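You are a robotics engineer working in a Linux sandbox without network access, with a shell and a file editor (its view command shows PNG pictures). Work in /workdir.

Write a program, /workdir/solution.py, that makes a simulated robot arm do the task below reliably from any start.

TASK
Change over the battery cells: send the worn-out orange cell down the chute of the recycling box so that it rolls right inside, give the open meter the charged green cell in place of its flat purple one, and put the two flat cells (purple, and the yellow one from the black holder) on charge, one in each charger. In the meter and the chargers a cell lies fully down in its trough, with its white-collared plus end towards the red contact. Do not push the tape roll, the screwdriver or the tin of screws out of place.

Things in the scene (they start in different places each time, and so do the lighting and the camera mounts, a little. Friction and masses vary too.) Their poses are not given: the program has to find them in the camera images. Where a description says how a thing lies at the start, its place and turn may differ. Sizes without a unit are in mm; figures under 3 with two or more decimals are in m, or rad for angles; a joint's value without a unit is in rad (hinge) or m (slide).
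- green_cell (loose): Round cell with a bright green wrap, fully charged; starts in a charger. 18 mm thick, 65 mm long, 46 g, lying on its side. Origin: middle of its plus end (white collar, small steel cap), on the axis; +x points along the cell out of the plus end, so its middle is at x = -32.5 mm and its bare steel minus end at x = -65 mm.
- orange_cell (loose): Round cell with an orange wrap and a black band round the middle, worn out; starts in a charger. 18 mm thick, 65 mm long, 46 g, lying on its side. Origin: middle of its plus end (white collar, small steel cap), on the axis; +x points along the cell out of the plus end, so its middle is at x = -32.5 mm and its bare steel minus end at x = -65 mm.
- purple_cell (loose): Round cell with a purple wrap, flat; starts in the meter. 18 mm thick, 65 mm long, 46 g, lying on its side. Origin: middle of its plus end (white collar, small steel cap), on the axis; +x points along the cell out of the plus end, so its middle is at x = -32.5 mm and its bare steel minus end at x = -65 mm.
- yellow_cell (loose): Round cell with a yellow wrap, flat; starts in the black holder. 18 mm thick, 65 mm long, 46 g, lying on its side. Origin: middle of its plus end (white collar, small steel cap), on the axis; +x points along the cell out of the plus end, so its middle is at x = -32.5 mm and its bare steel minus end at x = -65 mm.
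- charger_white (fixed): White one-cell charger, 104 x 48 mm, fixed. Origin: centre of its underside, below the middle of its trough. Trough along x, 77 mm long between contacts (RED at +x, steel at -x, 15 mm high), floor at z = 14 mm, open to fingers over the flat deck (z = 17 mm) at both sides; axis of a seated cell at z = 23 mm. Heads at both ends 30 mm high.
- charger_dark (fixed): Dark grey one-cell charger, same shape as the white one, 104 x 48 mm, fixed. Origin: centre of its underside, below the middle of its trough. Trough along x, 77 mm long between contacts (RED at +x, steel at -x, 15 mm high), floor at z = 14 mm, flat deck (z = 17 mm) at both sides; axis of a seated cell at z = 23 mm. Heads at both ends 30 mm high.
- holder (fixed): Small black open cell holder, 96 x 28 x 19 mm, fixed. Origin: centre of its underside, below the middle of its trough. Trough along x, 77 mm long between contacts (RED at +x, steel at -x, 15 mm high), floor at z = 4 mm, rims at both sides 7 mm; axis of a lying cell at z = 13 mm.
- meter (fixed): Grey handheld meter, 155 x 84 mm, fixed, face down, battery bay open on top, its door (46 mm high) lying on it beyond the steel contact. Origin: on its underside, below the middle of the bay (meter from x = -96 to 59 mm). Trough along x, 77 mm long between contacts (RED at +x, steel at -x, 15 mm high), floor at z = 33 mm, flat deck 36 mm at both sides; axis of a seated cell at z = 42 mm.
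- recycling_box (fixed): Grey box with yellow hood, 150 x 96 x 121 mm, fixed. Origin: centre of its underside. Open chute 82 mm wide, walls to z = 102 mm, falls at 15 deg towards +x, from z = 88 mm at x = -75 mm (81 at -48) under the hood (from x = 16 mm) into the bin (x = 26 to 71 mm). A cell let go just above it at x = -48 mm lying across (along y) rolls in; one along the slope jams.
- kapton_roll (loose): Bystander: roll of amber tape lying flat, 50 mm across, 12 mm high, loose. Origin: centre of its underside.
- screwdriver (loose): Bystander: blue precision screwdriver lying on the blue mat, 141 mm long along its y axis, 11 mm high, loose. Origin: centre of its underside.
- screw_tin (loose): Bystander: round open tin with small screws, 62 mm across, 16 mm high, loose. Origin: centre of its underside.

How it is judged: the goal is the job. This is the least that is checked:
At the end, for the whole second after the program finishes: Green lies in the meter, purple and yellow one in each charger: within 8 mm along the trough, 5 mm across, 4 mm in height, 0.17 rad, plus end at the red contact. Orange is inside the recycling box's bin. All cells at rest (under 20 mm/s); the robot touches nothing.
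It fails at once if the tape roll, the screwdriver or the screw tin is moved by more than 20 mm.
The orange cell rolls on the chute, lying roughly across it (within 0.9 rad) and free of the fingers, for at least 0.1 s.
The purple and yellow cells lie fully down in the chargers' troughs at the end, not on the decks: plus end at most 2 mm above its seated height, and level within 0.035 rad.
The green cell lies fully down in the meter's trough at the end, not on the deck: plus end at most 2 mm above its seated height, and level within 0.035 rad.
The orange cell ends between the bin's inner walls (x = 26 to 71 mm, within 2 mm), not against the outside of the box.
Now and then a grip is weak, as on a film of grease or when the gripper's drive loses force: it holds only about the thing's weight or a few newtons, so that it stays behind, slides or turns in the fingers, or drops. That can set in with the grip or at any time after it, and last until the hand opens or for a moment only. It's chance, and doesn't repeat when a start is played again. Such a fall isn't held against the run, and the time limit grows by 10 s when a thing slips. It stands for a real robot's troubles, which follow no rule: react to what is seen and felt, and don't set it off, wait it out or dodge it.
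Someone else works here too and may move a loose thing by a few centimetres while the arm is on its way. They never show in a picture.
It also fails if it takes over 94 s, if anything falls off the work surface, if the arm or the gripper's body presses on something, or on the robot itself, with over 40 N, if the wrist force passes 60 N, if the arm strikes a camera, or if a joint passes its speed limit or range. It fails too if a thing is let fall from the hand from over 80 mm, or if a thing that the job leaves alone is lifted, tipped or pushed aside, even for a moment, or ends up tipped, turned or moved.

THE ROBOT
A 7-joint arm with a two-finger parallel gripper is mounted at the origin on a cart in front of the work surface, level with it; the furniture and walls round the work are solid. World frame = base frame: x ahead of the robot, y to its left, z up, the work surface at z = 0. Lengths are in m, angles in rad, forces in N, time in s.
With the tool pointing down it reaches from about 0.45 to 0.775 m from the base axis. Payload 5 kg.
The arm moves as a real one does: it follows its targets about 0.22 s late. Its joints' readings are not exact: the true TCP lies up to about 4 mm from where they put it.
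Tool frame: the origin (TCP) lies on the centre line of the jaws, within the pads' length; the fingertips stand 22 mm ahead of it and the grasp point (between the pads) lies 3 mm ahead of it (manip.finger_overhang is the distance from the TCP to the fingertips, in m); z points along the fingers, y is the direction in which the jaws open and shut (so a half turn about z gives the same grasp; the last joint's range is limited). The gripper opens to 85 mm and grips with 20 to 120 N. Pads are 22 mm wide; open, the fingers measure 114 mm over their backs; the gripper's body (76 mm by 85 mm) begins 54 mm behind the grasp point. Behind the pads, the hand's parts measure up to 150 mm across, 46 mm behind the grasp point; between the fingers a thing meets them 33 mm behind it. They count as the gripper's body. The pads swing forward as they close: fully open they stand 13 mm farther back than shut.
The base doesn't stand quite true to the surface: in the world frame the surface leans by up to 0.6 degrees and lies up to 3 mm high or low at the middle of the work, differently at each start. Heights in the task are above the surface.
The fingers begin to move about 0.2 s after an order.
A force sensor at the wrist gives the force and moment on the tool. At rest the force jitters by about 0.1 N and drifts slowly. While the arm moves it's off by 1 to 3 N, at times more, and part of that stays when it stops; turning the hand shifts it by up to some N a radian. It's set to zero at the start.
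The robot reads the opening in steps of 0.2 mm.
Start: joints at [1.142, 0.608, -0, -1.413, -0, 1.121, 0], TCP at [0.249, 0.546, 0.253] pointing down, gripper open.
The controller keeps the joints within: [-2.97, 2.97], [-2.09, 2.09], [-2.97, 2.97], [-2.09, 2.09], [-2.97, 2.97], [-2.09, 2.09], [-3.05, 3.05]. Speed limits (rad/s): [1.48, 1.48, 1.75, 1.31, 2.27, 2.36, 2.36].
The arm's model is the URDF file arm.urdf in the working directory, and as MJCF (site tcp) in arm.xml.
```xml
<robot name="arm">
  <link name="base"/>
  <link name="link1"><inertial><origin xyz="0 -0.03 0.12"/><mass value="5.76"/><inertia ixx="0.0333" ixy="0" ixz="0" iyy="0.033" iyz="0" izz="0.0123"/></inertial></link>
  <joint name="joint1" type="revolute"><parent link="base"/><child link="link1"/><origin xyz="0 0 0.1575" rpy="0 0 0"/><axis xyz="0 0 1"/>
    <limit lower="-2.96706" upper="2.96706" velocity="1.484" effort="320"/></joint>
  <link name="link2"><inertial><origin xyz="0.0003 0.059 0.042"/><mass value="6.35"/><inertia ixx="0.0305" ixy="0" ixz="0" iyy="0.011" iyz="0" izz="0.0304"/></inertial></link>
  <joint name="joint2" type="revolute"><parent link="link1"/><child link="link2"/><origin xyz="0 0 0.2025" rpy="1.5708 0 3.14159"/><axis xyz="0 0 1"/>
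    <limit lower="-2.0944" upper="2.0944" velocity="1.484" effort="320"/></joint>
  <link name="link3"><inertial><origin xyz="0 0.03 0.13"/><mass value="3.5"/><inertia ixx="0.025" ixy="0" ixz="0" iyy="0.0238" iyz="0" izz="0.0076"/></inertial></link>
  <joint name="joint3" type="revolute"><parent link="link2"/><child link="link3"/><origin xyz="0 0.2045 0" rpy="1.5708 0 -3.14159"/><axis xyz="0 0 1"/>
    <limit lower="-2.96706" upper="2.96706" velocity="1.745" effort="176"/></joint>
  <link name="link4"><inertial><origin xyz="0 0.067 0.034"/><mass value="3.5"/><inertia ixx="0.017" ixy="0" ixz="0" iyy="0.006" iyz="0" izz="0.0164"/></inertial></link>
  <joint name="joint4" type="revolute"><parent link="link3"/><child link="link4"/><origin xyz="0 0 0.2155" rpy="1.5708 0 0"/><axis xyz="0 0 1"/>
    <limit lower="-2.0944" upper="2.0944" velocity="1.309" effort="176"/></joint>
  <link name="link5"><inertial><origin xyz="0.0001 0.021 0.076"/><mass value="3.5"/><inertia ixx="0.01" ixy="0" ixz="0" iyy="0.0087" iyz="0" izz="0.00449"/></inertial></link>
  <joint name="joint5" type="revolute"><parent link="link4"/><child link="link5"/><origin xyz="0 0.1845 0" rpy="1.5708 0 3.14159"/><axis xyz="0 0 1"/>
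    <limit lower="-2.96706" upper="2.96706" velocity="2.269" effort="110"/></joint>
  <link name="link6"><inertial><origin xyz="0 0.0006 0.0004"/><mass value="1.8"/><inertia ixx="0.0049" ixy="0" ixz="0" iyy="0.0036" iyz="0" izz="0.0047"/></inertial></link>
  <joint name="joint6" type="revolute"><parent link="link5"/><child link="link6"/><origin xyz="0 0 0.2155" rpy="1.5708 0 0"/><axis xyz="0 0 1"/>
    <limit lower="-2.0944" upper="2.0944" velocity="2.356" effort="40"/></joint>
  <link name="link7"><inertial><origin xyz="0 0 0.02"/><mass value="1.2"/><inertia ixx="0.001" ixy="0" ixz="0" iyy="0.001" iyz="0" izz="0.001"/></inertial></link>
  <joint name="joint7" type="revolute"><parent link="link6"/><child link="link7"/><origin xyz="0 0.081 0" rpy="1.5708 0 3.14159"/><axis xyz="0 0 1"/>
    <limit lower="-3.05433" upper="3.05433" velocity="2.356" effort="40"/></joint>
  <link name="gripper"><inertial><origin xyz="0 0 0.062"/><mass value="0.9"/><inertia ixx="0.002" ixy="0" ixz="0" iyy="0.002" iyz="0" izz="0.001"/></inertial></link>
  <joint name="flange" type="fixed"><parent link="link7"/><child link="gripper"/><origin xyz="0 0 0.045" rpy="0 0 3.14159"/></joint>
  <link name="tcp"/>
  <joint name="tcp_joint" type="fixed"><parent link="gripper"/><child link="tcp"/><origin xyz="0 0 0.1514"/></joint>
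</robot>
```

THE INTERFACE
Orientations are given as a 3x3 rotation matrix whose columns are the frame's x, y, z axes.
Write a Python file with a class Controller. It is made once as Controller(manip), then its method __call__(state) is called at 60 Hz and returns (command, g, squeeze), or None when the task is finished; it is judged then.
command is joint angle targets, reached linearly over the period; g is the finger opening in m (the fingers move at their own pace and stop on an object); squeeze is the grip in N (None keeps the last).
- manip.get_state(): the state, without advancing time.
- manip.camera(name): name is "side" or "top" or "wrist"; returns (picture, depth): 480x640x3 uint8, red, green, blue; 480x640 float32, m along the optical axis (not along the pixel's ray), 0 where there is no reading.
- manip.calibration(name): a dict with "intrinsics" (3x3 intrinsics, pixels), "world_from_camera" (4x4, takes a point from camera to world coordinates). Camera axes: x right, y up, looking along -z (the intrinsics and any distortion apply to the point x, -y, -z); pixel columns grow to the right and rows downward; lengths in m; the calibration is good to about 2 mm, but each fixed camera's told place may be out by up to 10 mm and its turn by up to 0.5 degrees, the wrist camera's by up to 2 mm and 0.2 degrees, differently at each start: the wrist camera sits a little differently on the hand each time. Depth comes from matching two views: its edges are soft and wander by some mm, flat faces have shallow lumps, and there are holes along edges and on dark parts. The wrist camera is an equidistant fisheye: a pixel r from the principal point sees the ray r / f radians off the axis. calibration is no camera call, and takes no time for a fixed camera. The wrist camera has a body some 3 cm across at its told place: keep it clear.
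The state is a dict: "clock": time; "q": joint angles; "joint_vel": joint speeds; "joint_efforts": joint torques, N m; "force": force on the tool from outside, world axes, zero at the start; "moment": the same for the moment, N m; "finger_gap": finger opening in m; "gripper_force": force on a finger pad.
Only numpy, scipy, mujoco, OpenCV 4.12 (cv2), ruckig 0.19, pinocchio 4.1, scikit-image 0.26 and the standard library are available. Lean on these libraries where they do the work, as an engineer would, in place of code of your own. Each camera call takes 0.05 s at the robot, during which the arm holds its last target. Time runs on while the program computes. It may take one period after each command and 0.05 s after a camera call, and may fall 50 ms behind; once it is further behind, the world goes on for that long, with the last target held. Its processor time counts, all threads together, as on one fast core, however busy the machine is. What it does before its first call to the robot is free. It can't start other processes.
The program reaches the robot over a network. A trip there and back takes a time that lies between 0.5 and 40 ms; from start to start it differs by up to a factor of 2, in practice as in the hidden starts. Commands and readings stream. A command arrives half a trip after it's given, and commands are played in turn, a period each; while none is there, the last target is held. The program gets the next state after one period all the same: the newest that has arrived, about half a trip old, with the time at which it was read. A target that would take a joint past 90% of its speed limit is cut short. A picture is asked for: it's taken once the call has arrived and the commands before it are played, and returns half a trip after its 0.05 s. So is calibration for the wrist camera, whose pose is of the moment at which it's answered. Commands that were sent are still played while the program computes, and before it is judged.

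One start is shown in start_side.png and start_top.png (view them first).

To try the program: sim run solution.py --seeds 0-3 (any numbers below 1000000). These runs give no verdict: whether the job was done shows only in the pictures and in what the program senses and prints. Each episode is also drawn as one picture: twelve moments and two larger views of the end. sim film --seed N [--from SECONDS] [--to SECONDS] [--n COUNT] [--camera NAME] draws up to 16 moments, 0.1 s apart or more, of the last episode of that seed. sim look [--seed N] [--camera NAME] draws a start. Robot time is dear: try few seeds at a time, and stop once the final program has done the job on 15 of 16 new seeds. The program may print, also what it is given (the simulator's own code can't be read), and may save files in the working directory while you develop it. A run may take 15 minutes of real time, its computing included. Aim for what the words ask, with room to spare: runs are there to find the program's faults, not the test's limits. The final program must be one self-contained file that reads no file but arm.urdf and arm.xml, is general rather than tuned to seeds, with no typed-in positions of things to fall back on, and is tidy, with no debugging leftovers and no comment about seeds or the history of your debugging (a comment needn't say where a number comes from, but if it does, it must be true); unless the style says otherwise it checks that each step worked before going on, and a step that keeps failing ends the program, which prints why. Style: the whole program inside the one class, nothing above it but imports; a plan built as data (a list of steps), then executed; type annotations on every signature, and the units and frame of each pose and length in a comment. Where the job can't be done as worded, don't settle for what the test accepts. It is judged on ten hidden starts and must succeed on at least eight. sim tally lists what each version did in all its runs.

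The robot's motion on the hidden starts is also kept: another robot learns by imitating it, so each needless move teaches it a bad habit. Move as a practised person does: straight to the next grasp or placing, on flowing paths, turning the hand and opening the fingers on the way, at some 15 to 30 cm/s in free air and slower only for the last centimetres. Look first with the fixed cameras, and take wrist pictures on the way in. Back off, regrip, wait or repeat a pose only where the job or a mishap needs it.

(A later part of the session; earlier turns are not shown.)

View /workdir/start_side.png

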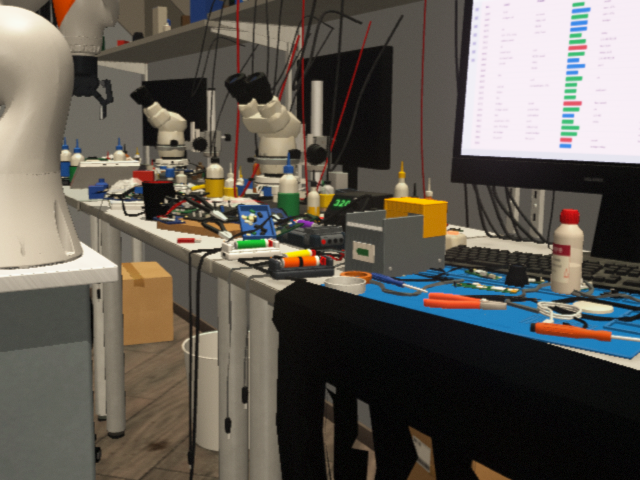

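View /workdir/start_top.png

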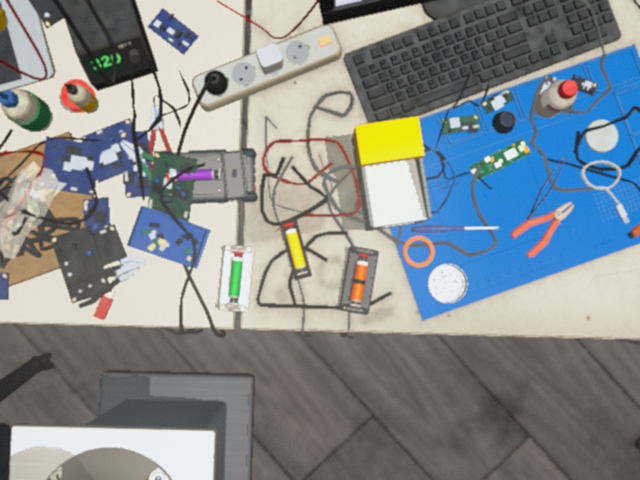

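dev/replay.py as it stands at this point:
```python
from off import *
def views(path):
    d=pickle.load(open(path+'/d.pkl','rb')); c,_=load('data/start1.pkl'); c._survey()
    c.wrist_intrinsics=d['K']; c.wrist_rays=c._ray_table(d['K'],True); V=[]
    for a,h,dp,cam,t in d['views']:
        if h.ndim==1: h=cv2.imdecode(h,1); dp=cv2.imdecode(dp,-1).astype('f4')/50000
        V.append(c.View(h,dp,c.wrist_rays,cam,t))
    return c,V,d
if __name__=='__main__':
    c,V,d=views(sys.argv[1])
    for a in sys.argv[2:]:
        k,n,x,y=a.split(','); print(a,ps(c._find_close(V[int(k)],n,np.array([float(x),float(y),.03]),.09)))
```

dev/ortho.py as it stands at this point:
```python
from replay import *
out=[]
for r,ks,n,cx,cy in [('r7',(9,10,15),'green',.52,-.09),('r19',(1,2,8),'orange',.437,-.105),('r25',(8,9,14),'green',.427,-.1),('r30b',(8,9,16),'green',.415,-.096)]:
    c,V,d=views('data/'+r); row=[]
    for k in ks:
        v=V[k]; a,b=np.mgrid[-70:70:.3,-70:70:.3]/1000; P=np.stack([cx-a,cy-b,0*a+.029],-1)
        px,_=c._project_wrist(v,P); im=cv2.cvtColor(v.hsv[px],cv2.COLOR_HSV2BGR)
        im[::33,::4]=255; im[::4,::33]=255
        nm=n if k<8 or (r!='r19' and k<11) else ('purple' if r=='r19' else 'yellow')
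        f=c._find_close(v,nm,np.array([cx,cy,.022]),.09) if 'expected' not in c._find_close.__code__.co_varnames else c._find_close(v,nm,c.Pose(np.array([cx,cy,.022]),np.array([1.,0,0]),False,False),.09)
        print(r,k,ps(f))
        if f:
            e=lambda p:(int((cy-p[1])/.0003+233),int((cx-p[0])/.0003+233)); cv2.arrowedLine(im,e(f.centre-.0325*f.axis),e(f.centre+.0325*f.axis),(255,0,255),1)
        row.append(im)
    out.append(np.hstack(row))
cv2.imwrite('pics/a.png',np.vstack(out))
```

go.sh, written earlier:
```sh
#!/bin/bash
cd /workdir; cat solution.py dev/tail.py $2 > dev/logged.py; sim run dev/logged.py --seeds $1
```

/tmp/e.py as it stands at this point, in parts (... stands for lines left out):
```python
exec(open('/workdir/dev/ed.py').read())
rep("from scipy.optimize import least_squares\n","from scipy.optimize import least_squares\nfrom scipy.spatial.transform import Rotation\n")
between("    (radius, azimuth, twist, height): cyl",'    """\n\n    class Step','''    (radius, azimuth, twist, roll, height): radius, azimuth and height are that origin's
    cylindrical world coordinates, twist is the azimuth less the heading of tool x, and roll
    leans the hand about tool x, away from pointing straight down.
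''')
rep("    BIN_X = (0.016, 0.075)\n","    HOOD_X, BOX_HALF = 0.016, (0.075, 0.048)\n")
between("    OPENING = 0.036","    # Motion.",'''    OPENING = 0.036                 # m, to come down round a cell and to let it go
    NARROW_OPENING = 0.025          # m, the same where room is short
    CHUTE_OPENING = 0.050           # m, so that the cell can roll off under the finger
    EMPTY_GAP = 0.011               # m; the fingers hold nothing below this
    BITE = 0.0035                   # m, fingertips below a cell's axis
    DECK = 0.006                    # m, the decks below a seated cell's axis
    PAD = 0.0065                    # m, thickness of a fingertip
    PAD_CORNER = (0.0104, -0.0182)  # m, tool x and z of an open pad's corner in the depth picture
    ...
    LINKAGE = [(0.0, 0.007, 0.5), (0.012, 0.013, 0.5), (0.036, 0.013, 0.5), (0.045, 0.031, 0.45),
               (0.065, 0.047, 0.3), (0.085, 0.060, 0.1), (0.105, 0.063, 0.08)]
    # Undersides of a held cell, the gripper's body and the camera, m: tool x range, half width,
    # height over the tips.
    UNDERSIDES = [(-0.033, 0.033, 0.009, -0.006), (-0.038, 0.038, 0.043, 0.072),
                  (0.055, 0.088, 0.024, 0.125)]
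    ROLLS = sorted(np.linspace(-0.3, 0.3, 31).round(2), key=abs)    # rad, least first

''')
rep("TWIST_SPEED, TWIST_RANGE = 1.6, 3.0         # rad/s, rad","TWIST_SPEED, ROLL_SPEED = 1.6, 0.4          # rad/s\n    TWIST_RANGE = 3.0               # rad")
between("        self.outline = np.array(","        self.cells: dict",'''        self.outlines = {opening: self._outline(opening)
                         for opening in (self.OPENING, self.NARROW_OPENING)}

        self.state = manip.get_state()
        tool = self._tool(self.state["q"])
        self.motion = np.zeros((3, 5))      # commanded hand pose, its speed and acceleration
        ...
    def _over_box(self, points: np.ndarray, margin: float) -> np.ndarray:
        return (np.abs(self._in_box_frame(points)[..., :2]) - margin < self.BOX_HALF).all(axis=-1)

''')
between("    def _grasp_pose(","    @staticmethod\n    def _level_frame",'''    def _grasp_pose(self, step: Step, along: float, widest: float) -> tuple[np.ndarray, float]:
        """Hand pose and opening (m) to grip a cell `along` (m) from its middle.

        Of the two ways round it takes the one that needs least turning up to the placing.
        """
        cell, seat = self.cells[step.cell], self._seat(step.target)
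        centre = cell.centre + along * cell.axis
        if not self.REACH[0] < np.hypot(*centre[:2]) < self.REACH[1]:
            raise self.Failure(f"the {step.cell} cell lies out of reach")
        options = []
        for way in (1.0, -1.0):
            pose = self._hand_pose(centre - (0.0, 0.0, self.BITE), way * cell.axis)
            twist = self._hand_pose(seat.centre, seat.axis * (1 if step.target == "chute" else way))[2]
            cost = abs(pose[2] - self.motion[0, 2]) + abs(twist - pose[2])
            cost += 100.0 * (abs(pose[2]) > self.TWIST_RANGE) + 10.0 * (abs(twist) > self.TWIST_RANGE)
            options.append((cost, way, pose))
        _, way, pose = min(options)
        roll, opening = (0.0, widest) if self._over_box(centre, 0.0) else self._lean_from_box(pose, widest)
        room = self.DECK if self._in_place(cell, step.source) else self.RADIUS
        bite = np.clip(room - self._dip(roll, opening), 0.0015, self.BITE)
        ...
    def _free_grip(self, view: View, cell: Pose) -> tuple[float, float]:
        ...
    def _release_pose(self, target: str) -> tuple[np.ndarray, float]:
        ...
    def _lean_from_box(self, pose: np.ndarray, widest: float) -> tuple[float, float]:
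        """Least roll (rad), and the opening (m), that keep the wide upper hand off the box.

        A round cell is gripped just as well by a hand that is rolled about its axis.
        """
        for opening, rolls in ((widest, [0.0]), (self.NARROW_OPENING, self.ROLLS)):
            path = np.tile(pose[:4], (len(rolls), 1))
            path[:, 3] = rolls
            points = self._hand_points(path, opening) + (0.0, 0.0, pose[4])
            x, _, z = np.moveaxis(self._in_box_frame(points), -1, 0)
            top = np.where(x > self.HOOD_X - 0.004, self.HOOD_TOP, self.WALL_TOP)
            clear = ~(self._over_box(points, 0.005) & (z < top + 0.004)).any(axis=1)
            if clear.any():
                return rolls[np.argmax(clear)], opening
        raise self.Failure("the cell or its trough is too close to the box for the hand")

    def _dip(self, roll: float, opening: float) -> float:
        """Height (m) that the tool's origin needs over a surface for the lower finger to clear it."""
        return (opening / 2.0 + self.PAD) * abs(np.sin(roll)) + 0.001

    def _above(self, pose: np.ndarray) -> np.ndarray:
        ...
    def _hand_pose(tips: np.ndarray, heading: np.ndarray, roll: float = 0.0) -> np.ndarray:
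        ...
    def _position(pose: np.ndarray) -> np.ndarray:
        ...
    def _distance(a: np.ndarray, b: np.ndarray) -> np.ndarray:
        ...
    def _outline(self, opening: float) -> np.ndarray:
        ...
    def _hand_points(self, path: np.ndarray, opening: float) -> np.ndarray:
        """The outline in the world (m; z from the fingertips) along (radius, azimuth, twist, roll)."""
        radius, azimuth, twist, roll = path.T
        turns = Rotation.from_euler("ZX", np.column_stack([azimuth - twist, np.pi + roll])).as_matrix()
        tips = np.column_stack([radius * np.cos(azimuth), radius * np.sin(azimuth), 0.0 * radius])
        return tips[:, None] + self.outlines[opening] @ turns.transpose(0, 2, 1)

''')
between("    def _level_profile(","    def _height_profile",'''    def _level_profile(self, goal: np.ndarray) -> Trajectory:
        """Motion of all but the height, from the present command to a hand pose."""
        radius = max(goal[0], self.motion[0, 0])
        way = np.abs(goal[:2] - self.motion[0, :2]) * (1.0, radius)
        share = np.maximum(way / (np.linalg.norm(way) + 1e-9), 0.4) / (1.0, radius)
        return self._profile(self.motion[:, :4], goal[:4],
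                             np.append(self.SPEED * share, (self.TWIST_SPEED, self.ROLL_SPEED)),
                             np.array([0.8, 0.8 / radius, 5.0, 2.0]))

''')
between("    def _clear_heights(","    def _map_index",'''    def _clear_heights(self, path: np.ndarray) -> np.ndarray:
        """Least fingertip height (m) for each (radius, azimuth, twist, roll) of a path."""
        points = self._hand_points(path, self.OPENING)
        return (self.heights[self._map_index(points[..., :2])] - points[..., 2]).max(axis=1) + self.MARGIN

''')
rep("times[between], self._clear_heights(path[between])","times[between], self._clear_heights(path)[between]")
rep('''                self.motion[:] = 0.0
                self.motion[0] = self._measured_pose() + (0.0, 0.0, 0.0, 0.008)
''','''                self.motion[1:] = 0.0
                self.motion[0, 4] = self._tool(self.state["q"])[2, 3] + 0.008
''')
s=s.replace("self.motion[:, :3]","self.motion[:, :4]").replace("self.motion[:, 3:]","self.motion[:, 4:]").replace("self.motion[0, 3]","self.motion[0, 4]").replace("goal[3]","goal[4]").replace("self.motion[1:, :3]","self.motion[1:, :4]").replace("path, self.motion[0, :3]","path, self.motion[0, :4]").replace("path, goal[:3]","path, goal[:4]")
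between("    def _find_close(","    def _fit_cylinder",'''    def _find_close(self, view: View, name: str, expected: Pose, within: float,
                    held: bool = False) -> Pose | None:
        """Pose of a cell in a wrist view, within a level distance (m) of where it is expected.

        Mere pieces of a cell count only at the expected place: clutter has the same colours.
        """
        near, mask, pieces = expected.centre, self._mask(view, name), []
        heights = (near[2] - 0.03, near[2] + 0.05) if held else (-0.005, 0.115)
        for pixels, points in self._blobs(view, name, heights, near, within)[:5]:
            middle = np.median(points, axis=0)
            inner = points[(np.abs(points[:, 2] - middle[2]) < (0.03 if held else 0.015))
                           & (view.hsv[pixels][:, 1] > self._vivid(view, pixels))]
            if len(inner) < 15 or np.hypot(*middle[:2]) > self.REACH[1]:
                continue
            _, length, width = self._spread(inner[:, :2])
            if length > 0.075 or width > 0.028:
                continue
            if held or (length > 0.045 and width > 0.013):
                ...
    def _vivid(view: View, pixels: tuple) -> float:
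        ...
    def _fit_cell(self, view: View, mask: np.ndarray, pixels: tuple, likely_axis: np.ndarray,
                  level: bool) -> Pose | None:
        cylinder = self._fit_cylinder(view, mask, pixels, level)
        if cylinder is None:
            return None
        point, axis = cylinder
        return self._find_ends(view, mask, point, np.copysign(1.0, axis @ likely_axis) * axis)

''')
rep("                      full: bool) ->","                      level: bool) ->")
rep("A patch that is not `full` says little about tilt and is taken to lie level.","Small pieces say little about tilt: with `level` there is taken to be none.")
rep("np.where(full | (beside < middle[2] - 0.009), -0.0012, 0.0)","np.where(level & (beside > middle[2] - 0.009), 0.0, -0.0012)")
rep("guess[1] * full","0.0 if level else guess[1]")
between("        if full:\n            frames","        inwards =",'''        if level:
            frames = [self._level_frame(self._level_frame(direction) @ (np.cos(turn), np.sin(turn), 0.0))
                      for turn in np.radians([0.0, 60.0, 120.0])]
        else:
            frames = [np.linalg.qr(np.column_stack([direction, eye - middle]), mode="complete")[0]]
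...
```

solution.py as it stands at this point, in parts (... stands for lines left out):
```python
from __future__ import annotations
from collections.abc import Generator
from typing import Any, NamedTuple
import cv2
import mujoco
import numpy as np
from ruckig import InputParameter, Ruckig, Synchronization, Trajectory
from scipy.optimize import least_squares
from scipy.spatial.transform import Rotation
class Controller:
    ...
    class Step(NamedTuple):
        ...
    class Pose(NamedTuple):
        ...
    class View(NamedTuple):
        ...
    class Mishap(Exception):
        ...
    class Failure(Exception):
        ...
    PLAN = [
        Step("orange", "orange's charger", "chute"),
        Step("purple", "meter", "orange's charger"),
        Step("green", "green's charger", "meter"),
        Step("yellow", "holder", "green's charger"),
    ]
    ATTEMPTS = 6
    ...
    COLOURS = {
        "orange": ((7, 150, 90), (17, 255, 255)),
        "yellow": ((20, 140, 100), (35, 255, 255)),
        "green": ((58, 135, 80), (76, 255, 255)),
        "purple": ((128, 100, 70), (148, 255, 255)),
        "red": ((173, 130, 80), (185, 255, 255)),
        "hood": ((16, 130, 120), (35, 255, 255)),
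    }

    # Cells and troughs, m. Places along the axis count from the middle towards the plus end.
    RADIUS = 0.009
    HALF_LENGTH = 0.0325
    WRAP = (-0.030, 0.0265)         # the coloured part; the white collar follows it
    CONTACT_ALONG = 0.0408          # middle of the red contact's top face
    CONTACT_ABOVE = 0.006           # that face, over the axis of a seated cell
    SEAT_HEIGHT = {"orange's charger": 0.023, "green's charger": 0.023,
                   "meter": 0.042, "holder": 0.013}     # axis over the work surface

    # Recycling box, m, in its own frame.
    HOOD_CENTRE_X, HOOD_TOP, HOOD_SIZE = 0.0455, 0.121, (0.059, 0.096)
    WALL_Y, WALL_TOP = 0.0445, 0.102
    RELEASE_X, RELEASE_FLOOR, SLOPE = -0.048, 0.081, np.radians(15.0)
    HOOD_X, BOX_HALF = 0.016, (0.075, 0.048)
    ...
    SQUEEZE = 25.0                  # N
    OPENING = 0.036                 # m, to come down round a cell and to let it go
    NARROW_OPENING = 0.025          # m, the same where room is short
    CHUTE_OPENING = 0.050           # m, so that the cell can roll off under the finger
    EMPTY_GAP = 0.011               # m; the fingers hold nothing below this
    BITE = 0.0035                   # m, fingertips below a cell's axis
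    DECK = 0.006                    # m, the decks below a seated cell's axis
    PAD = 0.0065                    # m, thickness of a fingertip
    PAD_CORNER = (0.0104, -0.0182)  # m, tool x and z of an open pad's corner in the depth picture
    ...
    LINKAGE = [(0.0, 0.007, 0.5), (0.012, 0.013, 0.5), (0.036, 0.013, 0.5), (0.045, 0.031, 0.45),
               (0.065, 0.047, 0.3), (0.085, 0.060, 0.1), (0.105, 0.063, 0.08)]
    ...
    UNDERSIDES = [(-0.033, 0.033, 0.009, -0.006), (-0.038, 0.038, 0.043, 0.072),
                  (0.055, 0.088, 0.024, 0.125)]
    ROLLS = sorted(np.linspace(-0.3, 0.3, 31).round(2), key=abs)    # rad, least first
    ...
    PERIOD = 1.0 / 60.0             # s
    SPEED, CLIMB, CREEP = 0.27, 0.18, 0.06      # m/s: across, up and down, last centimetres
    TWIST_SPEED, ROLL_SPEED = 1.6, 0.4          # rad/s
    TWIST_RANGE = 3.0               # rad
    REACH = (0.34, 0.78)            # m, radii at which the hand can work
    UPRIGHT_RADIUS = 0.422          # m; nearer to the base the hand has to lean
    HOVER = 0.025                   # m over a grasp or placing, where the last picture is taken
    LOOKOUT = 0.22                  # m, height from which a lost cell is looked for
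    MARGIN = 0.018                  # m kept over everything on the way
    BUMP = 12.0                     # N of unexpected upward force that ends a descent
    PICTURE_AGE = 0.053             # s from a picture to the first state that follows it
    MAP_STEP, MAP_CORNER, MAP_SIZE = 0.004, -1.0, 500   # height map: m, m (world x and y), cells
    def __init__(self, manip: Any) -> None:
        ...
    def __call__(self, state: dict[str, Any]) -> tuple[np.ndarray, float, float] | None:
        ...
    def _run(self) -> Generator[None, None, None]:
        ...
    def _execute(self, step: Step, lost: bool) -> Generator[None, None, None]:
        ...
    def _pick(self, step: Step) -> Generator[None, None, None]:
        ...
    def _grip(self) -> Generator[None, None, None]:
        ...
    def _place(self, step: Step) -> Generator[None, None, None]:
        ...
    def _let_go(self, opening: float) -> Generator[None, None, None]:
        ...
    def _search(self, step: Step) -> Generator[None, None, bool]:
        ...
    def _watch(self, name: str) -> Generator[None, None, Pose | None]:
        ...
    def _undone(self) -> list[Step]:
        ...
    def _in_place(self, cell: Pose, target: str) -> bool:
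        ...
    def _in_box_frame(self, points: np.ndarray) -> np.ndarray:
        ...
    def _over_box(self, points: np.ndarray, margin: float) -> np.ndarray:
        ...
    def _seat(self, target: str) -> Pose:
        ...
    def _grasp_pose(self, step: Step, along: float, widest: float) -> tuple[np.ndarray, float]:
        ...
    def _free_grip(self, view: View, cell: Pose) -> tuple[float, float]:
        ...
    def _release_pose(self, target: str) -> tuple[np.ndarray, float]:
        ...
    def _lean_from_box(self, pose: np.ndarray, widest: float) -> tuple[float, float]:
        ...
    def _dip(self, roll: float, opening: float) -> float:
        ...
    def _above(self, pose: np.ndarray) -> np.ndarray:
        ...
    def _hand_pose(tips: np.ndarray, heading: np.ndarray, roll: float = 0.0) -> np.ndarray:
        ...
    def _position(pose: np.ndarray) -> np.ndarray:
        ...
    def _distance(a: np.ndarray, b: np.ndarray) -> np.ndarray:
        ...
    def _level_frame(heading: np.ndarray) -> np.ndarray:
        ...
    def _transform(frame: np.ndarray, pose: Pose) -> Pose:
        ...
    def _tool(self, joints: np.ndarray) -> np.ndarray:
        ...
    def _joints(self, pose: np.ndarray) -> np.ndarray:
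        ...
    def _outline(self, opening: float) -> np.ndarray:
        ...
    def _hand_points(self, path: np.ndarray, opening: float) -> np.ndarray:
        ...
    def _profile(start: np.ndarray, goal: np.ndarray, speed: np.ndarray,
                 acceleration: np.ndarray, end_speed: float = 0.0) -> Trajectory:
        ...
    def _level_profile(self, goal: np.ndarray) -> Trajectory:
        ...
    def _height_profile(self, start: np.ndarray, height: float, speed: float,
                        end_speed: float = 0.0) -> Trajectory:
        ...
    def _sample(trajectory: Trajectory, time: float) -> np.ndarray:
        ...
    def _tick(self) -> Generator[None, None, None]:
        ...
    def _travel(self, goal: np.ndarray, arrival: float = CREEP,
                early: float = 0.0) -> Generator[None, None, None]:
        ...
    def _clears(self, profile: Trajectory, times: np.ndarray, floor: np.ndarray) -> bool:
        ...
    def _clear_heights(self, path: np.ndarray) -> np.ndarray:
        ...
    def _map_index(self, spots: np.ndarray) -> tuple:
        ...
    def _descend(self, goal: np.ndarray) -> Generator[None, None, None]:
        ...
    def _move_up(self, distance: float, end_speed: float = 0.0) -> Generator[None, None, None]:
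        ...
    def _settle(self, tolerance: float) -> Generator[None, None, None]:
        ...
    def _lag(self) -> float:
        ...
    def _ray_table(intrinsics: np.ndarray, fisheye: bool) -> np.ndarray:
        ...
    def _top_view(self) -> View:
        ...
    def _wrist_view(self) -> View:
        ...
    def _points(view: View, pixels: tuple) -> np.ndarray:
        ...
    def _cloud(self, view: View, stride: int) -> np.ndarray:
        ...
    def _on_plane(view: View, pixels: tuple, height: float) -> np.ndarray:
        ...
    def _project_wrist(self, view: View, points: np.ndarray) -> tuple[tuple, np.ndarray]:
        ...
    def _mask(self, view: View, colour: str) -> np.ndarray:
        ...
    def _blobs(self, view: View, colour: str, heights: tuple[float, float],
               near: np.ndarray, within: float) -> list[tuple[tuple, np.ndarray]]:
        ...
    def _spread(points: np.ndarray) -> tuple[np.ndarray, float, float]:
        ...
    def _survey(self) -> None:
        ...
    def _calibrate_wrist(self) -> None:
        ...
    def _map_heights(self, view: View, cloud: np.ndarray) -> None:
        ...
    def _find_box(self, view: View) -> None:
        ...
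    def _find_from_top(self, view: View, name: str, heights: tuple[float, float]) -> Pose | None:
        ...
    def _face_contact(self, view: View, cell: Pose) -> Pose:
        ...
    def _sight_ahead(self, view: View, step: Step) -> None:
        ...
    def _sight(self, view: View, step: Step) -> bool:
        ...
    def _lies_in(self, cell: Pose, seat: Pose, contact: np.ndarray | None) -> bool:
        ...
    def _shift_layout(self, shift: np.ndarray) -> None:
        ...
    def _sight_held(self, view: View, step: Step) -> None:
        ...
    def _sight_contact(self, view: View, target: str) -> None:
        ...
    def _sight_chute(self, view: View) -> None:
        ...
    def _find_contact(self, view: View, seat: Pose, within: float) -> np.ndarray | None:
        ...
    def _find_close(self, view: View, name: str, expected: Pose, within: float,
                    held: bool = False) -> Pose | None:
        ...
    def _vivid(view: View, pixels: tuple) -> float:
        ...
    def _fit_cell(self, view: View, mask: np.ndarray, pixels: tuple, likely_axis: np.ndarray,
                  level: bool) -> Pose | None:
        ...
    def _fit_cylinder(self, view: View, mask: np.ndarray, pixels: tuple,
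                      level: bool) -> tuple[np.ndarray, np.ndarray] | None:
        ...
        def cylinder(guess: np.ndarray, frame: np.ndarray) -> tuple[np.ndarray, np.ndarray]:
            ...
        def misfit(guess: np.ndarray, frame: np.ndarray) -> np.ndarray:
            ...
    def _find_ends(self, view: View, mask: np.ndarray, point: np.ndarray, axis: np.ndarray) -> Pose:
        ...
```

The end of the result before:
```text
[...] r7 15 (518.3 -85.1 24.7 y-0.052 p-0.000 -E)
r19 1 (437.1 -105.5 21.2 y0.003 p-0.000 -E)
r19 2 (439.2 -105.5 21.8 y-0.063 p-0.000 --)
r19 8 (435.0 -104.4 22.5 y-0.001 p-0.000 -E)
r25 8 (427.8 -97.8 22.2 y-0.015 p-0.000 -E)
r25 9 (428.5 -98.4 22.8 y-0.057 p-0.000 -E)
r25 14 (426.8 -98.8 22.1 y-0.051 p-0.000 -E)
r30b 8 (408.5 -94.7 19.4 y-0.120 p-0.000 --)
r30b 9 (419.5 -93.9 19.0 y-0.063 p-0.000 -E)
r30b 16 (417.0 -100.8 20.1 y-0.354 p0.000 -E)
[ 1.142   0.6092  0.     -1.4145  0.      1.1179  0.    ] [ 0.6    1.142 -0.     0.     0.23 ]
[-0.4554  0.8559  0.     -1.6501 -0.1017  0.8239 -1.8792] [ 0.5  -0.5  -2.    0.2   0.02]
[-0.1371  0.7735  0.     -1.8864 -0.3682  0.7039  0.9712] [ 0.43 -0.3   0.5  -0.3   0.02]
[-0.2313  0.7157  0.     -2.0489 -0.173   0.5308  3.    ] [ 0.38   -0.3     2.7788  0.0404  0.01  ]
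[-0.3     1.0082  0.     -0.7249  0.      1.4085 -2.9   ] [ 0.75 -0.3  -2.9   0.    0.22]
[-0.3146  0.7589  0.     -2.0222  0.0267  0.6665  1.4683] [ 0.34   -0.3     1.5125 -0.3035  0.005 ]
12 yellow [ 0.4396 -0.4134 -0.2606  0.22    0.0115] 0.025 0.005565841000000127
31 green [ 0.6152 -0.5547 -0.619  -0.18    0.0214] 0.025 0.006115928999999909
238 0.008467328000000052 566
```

```bash
cd /workdir; cat > dev/v11.py <<'E'
from replay import *
import solution
c,V,d=views('data/r30b'); o=solution.least_squares
def ls(f,x,**k):
    r=o(f,x,**k); fr=k['args'][0]; a=fr@(1,r.x[0],0); print('  cost %.1f nfev %d yaw %.2f'%(r.cost,r.nfev,np.arctan(a[1]/a[0])),r.x*1000); return r
solution.least_squares=ls
out=[]
for k,n in ((16,'yellow'),(20,'yellow'),(9,'green')):
    v=V[k]; e=c.Pose(np.array([.417,-.094,.0194]),np.array([1.,0,0]),False,True)
    print([(len(p),np.median(p,0)) for _,p in c._blobs(v,n,(-.005,.115),e.centre,.09)]); print(ps(c._find_close(v,n,e,.09)))
    z=c._points(v,np.s_[:,:]).reshape(480,640,3)[...,2]; h=cv2.applyColorMap(np.clip((z-.012)/.035*255,0,255).astype('u1'),cv2.COLORMAP_TURBO)
    m=c._mask(v,n); h[(m-cv2.erode(m,np.ones((3,3))))>0]=255
    out.append(cv2.resize(h[240:390,250:360],None,fx=5,fy=5,interpolation=0))
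cv2.imwrite('pics/a.png',np.hstack(out))
E
python dev/v11.py
```

View /workdir/pics/a.png

```text
[(1138, array([ 0.397 , -0.0946,  0.0281]))]
  cost 94.2 nfev 7 yaw -0.35 [-141.6122 -725.203    -0.2876   -8.3588    8.4591]
  cost 94.4 nfev 12 yaw -0.35 [-2437.2082 -1488.21      -0.8641    -8.3681     8.4061]
  cost 94.2 nfev 11 yaw -0.35 [1278.1832 7081.0312    0.4671   -8.359     8.4595]
(417.0 -100.8 20.1 y-0.354 p0.000 -E)
[(940, array([ 0.3991, -0.0955,  0.0279]))]
  cost 51.0 nfev 6 yaw -0.06 [ 81.193  696.5916  -2.0482  -8.388    7.8441]
  cost 51.0 nfev 9 yaw -0.06 [-1448.9701  -759.1994    -3.5911    -8.3888     7.8441]
  cost 51.0 nfev 12 yaw -0.06 [2119.0414 4840.7617    4.799    -8.3854    7.8422]
(419.8 -94.3 19.7 y-0.065 p-0.000 -E)
[(1048, array([ 0.4   , -0.0952,  0.0274])), (275, array([ 0.4452, -0.0616,  0.057 ]))]
  cost 48.1 nfev 7 yaw -0.06 [139.9091 787.1156  -1.2504  -8.3026   7.834 ]
  cost 48.1 nfev 10 yaw -0.06 [-1282.157   3917.3379    -2.0124    -8.3029     7.8337]
  cost 48.1 nfev 12 yaw -0.06 [ 2465.6775 66036.8434     3.2874    -8.3036     7.8317]
(419.5 -93.9 19.0 y-0.063 p-0.000 -E)
```

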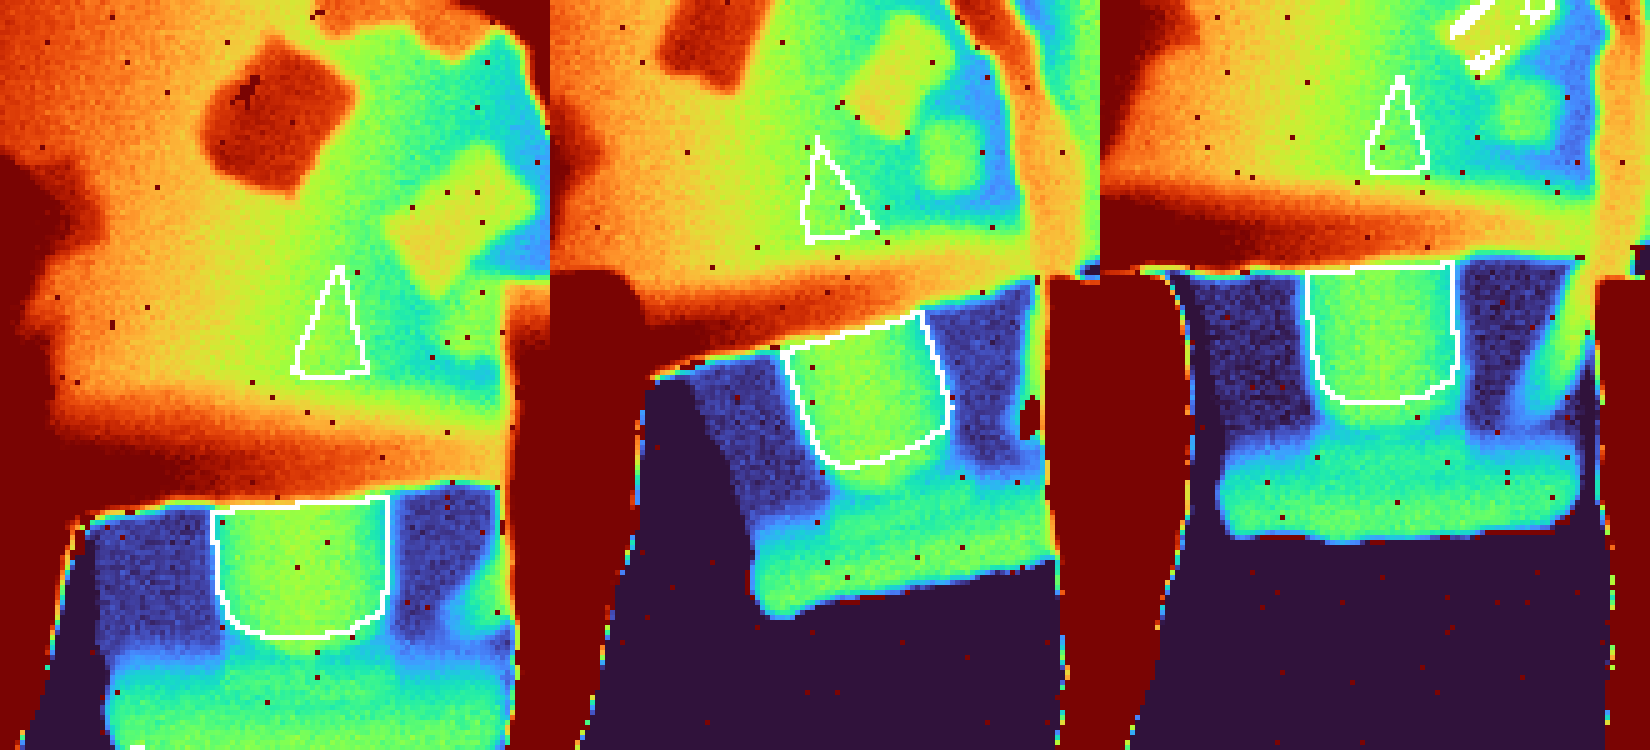

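```bash
cd /workdir; cat > /tmp/e.py <<'E'
exec(open('/workdir/dev/ed.py').read())
rep("np.radians([0.0, 60.0, 120.0])","(0.0, 0.3, -0.3, np.pi / 2.0)")
rep("0.0, -0.0012)","0.0, -0.0018)")
s=s.replace("0.0084","self.MASK_RADIUS")
rep("    HALF_LENGTH = 0.0325\n","    MASK_RADIUS = 0.008             # as it looks by colour, which fades at the edge\n    HALF_LENGTH = 0.0325\n")
save()
E
python /tmp/e.py; python dev/ortho.py;python dev/off.py | sed -n '33,$p' | cut -c1-70 | paste - -;  dev/go.sh 12,31 | cut -c1-150
```

```text
r7 9 (521.0 -84.5 23.9 y-0.062 p0.000 -E)
r7 10 (520.7 -91.8 24.5 y-0.292 p0.000 -E)
r7 15 (518.2 -86.2 24.7 y-0.102 p-0.000 -E)
r19 1 (437.4 -105.7 21.2 y-0.018 p-0.000 -E)
r19 2 (438.0 -105.2 21.8 y-0.039 p-0.000 --)
r19 8 (434.8 -104.4 22.5 y0.012 p-0.000 -E)
r25 8 (427.7 -97.6 22.3 y-0.030 p-0.000 -E)
r25 9 (428.1 -98.6 22.7 y-0.038 p-0.000 -E)
r25 14 (426.7 -98.8 22.1 y-0.058 p-0.000 -E)
r30b 8 (408.6 -94.5 19.5 y-0.123 p-0.000 --)
r30b 9 (419.3 -93.9 19.0 y-0.068 p-0.000 -E)
r30b 16 (417.3 -100.0 20.0 y-0.323 p-0.000 -E)
orange200 (376.8 -387.6 22.1 y-0.046 p-0.008 WE) 0.021 [ 418.4 -389.1 	orangemov (377.1 -387.6 21.3 y-0.045 p-0.006 WE) 0.020 [ 418.  -389.2 
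orange75 (377.1 -387.6 21.9 y-0.042 p-0.019 WE) 0.020 [ 418.3 -388.7  	orange45 (377.2 -387.7 21.9 y-0.037 p-0.013 WE) 0.021 [ 418.3 -388.9  
orangedown (377.5 -387.5 21.8 y-0.043 p-0.019 WE) 0.021 [ 418.4 -388.7	orangegrip (10.4 0.2 -6.0 y0.021 p0.010 WE) 0.019 [ 418.3 -388.8   27.
orangeup50 (10.2 0.3 -5.6 y0.015 p0.041 WE) 0.011 [ 418.  -388.5   27.	orangeup100 (10.0 -0.0 -5.6 y0.007 p0.042 WE) 0.011 [ 418.2 -389.3   2
orangeside (9.9 -0.0 -3.2 y0.005 p0.138 WE) 0.011 [ 418.1 -388.    27.	purple200 (555.7 -419.3 39.2 y1.567 p-0.007 WE) 0.010 [ 556.6 -378.   
purplemov (555.9 -418.8 37.5 y1.553 p-0.003 WE) 0.010 [ 556.5 -378.   	purple75 (555.9 -418.9 39.1 y1.566 p-0.006 WE) 0.010 [ 555.9 -377.2   
purple45 (555.9 -418.5 39.2 y1.566 p-0.001 WE) 0.010 [ 556.7 -377.2   	purpledown (555.9 -417.9 39.1 y1.567 p0.000 WE) 0.010 [ 556.3 -376.8  
purplegrip (-9.1 -0.0 -4.5 y-0.005 p0.007 WE) 0.011 [ 555.9 -376.8   4	purpleup50 (-9.4 0.0 -4.5 y-0.003 p0.001 WE) 0.011 [ 555.8 -377.2   45
purpleup100 (-9.6 0.0 -4.5 y-0.005 p0.001 WE) 0.009 [ 556.7 -377.5   4	purpleside (-9.4 -0.0 -4.5 y-0.002 p0.001 WE) 0.010 [ 556.  -377.4   4
green200 (401.2 -179.8 22.3 y0.251 p-0.000 -E) 0.027 [ 441.5 -171.8   	greenmov (400.9 -179.8 21.5 y0.237 p-0.000 -E) 0.024 [ 441.7 -171.8   
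green75 (401.4 -180.7 21.9 y0.227 p-0.011 WE) 0.009 [ 441.4 -171.    2	green45 (401.4 -180.6 21.9 y0.230 p-0.016 WE) 0.009 [ 441.7 -171.2   2
yellow200 (393.0 -292.5 12.0 y0.294 p-0.010 WE) 0.009 [ 431.7 -279.6  	yellowmov (392.9 -292.5 11.2 y0.314 p-0.013 WE) 0.009 [ 431.6 -279.1  
yellow75 (393.0 -292.1 11.9 y0.320 p-0.009 WE) 0.009 [ 432.  -279.7   	yellow45 (393.6 -291.8 11.8 y0.320 p-0.013 WE) 0.009 [ 431.9 -278.8   
seed 12: ran (27.03 s, 0.22 s of it while the program computed)
  peaks (forces smoothed over 0.04 s; joint_speed as a share of its limit): {'wrist_N': 12.41, 'joint_speed': 0.67}
  printed:
    3.84 #1 orange  (434.9 -263.3 23.5 y-0.012 p-0.001 WE)
    4.43 #2 orange  (434.4 -263.6 22.5 y-0.022 p0.006 WE)
    6.92 #3 orange held (0.3 0.0 -3.0 y-0.005 p-0.002 WE)
    6.92    chute [ 0.  -0.3 -0.6]
    8.32 #4 orange  None
    10.32 #5 purple  (562.0 -419.2 41.9 y1.538 p0.001 WE)
    13.18 #6 purple held (-0.1 -0.1 -3.8 y-0.001 p0.002 WE)
    13.18    seat (434.4 -263.6 22.5 y-0.022 p0.000 WE) -> (435.7 -263.8 22.5 y-0.033 p0.000 WE)
    14.52 #7 purple  (435.9 -263.6 22.8 y-0.020 p0.007 WE)
    15.53 #8 green  (395.3 -370.7 22.7 y0.229 p0.001 WE)
    18.12 #9 green held (-0.2 0.0 -3.0 y0.001 p-0.002 WE)
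    18.12    seat (562.0 -419.2 41.9 y1.538 p0.000 WE) -> (562.0 -418.0 41.9 y1.538 p0.000 WE)
    19.43 #10 green  (562.2 -418.0 42.2 y1.543 p-0.003 WE)
    21.13 #11 yellow  (400.8 -182.8 12.0 y-0.142 p0.005 WE)
    21.13    roll 0.22 0.025
    23.60 #12 yellow held (-0.4 0.0 -0.8 y-0.002 p-0.008 WE)
    23.60    seat (395.3 -370.7 22.7 y0.229 p0.000 WE) -> (394.9 -370.7 22.7 y0.240 p0.000 WE)
    24.93 #13 yellow  (395.1 -370.6 22.5 y0.231 p0.005 WE)
    All four cells are in place.
    /workdir/data/run_1799217385246609642
seed 31: ran (26.74 s, 0.21 s of it while the program computed)
  peaks (forces smoothed over 0.04 s; joint_speed as a share of its limit): {'wrist_N': 9.38, 'joint_speed': 0.86}
  printed:
    3.91 #1 orange  (404.6 -260.6 23.1 y0.170 p0.000 -E)
    3.91 #1 purple  (544.7 -119.2 42.7 y1.745 p-0.003 WE)
    4.50 #2 orange  (403.9 -260.6 21.6 y0.182 p0.002 WE)
    7.25 #3 orange held (0.3 0.1 -3.2 y0.006 p-0.009 WE)
    7.25    chute [0.  2.1 1.5]
    8.62 #4 orange  None
    10.39 #5 purple  (545.2 -118.7 42.7 y1.744 p-0.003 WE)
    13.03 #6 purple held (-0.9 0.1 -2.8 y0.005 p-0.004 WE)
    13.03    seat (403.9 -260.6 21.6 y0.182 p0.000 WE) -> (404.1 -260.6 21.6 y0.180 p0.000 WE)
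    14.35 #7 purple  (403.7 -260.5 22.1 y0.175 p0.010 WE)
    15.41 #8 green  (512.1 -325.5 22.3 y0.073 p0.007 WE)
    15.41    roll -0.22 0.025
    18.07 #9 green held (0.0 0.1 -0.9 y-0.006 p-0.004 WE)
    18.07    seat (545.2 -118.7 42.7 y1.744 p0.000 WE) -> (545.6 -119.1 42.7 y1.711 p0.000 WE)
    19.42 #10 green  (544.8 -117.4 42.4 y1.752 p0.004 WE)
    20.80 #11 yellow  (401.3 -186.5 11.3 y0.131 p0.005 WE)
    23.32 #12 yellow held (0.6 0.1 -3.9 y-0.003 p-0.008 WE)
    23.32    seat (512.1 -325.5 22.3 y0.073 p0.000 WE) -> (511.8 -325.5 22.3 y0.075 p0.000 WE)
    23.32    roll -0.22 0.0
    24.64 #13 yellow  (511.8 -325.4 22.3 y0.071 p0.014 WE)
    All four cells are in place.
    /workdir/data/run_1799217385260892764
seed 12 drawn, picture: /workdir/pics/film_49_12.png
seed 31 drawn, picture: /workdir/pics/film_49_31.png
2 run
```

```bash
cd /workdir; cat > /tmp/e.py <<'E'
exec(open('/workdir/dev/ed.py').read())
rep("self._over_box(points, 0.005) & (z < top + 0.004)","self._over_box(points, 0.004) & (z < top + 0.002)")
rep("abs(np.sin(roll)) + 0.001","abs(np.sin(roll)) + 0.0007")
rep("NARROW_OPENING = 0.025","NARROW_OPENING = 0.024")
rep("0.0015, self.BITE)","0.002, self.BITE)")
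rep("ROLL_SPEED = 1.6, 0.4","ROLL_SPEED = 1.5, 0.3")
between("            inner = points[(np.abs(points[:, 2] - middle","            if length > 0.075",'''            inner = np.abs(points[:, 2] - middle[2]) < (0.03 if held else 0.015)
            vivid = inner & (view.hsv[pixels][:, 1] > self._vivid(view, pixels))
            if vivid.sum() < 15 or np.hypot(*middle[:2]) > self.REACH[1]:
                continue
            length, width = self._spread(points[vivid, :2])[1], self._spread(points[inner, :2])[2]
''')
rep("length > 0.045 and width > 0.013","length > 0.045 and width > 0.012")
save()
E
python /tmp/e.py; python dev/off.py | grep -e green200 -e greenmov | cut -c1-70
cat > dev/drop.py <<'E'

_Logged = Controller
class Controller(_Logged):
    t0=None; n=0; was=False
    def fault(s,r):
        now=s.state['clock']; h=s.held is not None
        if not hasattr(s,'rng'):
            s.rng=np.random.default_rng(int(abs(s.box[0,3])*1e7)); s.which=set(s.rng.choice([2,3,4],1))|{1+int(s.rng.integers(1,6))}
        if h and not s.was:
            s.n+=1
            if s.n in s.which: s.t0=now+s.rng.uniform(0.4,1.9)
        s.was=h
        if s.t0 and s.t0<now<s.t0+0.07 and h:
            if now-s.t0<0.018: s.say('INJECT',(s._position(s.motion[0])*1000).round())
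            return r[0],0.022,r[2]
        return r
E
rm -r data/run_*; dev/go.sh 40-43 dev/drop.py | cut -c1-150 | grep -v -e '  seat' -e '  chute'
```

```text
green200 (401.5 -181.5 21.9 y0.214 p-0.011 WE) 0.015 [ 441.5 -171.8   
greenmov (400.9 -179.8 21.5 y0.237 p-0.000 -E) 0.040 [ 441.7 -171.8   
seed 40: stopped at 21.87 s: the force at the wrist passed 60 N (21.87 s)
  peaks (forces smoothed over 0.04 s; joint_speed as a share of its limit): {'wrist_N': 61.58, 'joint_speed': 0.63}
  printed:
    4.08 #1 orange  (404.8 -278.0 22.0 y-0.070 p-0.000 -E)
    4.08 #1 purple  (557.8 -441.6 39.1 y1.503 p-0.002 WE)
    4.92 #2 orange  (406.5 -275.3 23.3 y-0.075 p-0.009 WE)
    7.62 #3 orange held (-0.1 -0.1 -3.0 y0.003 p0.008 WE)
    9.09 #4 orange  None
    10.50 #5 purple  (559.4 -441.2 41.3 y1.519 p-0.017 WE)
    13.47 #6 purple held (-0.0 -0.2 -3.0 y-0.004 p0.008 WE)
    14.82 #7 purple  (406.9 -275.3 22.7 y-0.069 p-0.010 WE)
    15.77 #8 green  (404.9 -373.9 23.4 y-0.205 p-0.011 WE)
    17.32 INJECT [ 416. -380.   78.]
    At 17.7 s, green cell: it slipped from the fingers.
    18.27 #9 green  (419.0 -365.4 28.9 y0.258 p0.191 WE)
    18.49 #10 green  (410.8 -352.4 25.6 y0.742 p-0.087 WE)
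    18.70 #11 green  (403.0 -326.5 16.5 y0.561 p-0.230 WE)
    18.91 #12 green  (397.3 -315.1 9.1 y0.118 p-0.012 WE)
    19.12 #13 green  (397.9 -315.0 9.0 y0.119 p-0.014 WE)
    20.19 #14 green  (397.9 -313.7 8.5 y0.116 p-0.012 WE)
    20.19    grip (-0.022, 0.024)
    21.14 #15 green  (397.9 -314.2 9.3 y0.126 p-0.012 WE)
    21.14    grip (-0.022, 0.024)
    At 21.8 s, green cell: the hand met something on the way down.
seed 41: stopped at 18.90 s: the force at the wrist passed 60 N (18.9 s)
  peaks (forces smoothed over 0.04 s; joint_speed as a share of its limit): {'wrist_N': 61.76, 'joint_speed': 0.63}
  printed:
    4.43 #1 orange  (382.0 -388.2 23.2 y0.032 p-0.000 -E)
    4.43 #1 purple  (554.2 -427.6 42.0 y1.742 p-0.024 WE)
    5.03 #2 orange  (383.3 -386.3 24.2 y0.052 p-0.006 WE)
    7.59 #3 orange held (0.3 -0.1 -2.9 y-0.004 p0.002 WE)
    9.03 #4 orange  None
    10.30 #5 purple  (555.5 -426.6 43.6 y1.750 p-0.012 WE)
    13.14 #6 purple held (-0.2 -0.0 -2.9 y0.003 p0.015 WE)
    14.47 #7 purple  (382.9 -386.3 23.7 y0.054 p-0.008 WE)
    15.43 #8 green  (389.4 -267.1 23.0 y0.174 p-0.006 WE)
    18.30 #9 green held (0.4 -0.0 -3.2 y0.001 p0.002 WE)
    At 18.7 s, green cell: it slipped from the fingers.
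seed 42: ran (26.21 s, 0.3 s of it while the program computed)
  peaks (forces smoothed over 0.04 s; joint_speed as a share of its limit): {'wrist_N': 9.12, 'joint_speed': 0.72}
  printed:
    4.33 #1 orange  None
    4.33 #1 purple  (558.7 -416.3 41.2 y1.478 p-0.003 WE)
    4.92 #2 orange  (389.2 -359.0 23.4 y0.143 p0.003 WE)
    7.40 #3 orange held (-0.4 0.2 -3.1 y-0.010 p-0.001 WE)
    8.78 #4 orange  None
    10.06 #5 purple  (559.3 -416.5 41.8 y1.477 p0.004 WE)
    12.69 #6 purple held (0.2 0.1 -3.1 y-0.001 p-0.006 WE)
    14.02 #7 purple  (388.9 -359.1 23.5 y0.153 p-0.005 WE)
    15.25 #8 green  (411.1 -189.6 24.5 y0.108 p-0.000 WE)
    18.20 #9 green held (0.0 0.2 -3.2 y-0.001 p-0.004 WE)
    19.51 #10 green  (559.4 -416.1 41.7 y1.479 p0.011 WE)
    20.84 #11 yellow  (390.0 -275.1 13.4 y0.303 p0.004 WE)
    22.73 INJECT [ 408. -206.   67.]
    23.07 #12 yellow held (-2.5 -2.1 28.5 y-0.019 p0.081 WE)
    At 23.1 s, yellow cell: it slipped from the fingers.
    23.68 #13 yellow  (404.0 -190.5 24.6 y0.110 p0.002 WE)
    23.88 #14 yellow  (403.6 -190.6 24.6 y0.106 p0.000 WE)
    All four cells are in place.
    /workdir/data/run_1799217477423148629
seed 43: stopped at 30.61 s: the force at the wrist passed 60 N (30.61 s)
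  peaks (forces smoothed over 0.04 s; joint_speed as a share of its limit): {'wrist_N': 64.84, 'joint_speed': 0.68}
  printed:
    4.32 #1 orange  (378.0 -347.1 23.8 y-0.144 p0.003 WE)
    4.83 #2 orange  (379.4 -345.0 24.3 y-0.156 p0.004 WE)
    7.64 #3 orange held (-0.5 -0.0 -2.8 y-0.007 p-0.007 WE)
    9.07 #4 orange  None
    10.85 #5 purple  (562.1 -415.5 43.7 y1.440 p-0.001 WE)
    13.64 #6 purple held (-0.1 -0.1 -2.7 y-0.002 p0.008 WE)
    14.97 #7 purple  (379.5 -344.8 24.3 y-0.144 p0.005 WE)
    16.13 #8 green  (412.3 -188.8 23.8 y0.158 p0.006 WE)
    18.94 #9 green held (-0.1 -0.0 -2.8 y-0.002 p0.002 WE)
    20.28 #10 green  (561.9 -415.7 43.7 y1.443 p0.000 WE)
    21.85 #11 yellow  (380.7 -267.7 14.1 y-0.072 p0.006 WE)
    23.76 INJECT [ 409. -199.   64.]
    24.04 #12 yellow held (-0.5 -1.2 18.8 y-0.013 p-0.002 WE)
    At 24.1 s, yellow cell: it slipped from the fingers.
    24.67 #13 yellow  None
    25.98 #14 yellow  (387.8 -80.6 9.4 y0.152 p0.002 WE)
    26.19 #15 yellow  (387.9 -81.0 9.8 y0.156 p0.007 WE)
    27.56 #16 yellow  (389.1 -80.1 9.9 y0.157 p-0.000 -E)
    29.22 #17 yellow held (-2.2 -0.0 -2.3 y0.002 p-0.081 WE)
    29.98 INJECT [ 414. -189.   51.]
    29.99 #18 yellow held (-2.8 0.0 -2.2 y-0.003 p-0.078 WE)
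    At 30.4 s, yellow cell: it slipped from the fingers.
seed 40 drawn, picture: /workdir/pics/film_53_40.png
seed 41 drawn, picture: /workdir/pics/film_53_41.png
seed 42 drawn, picture: /workdir/pics/film_53_42.png
seed 43 drawn, picture: /workdir/pics/film_53_43.png
4 run
```

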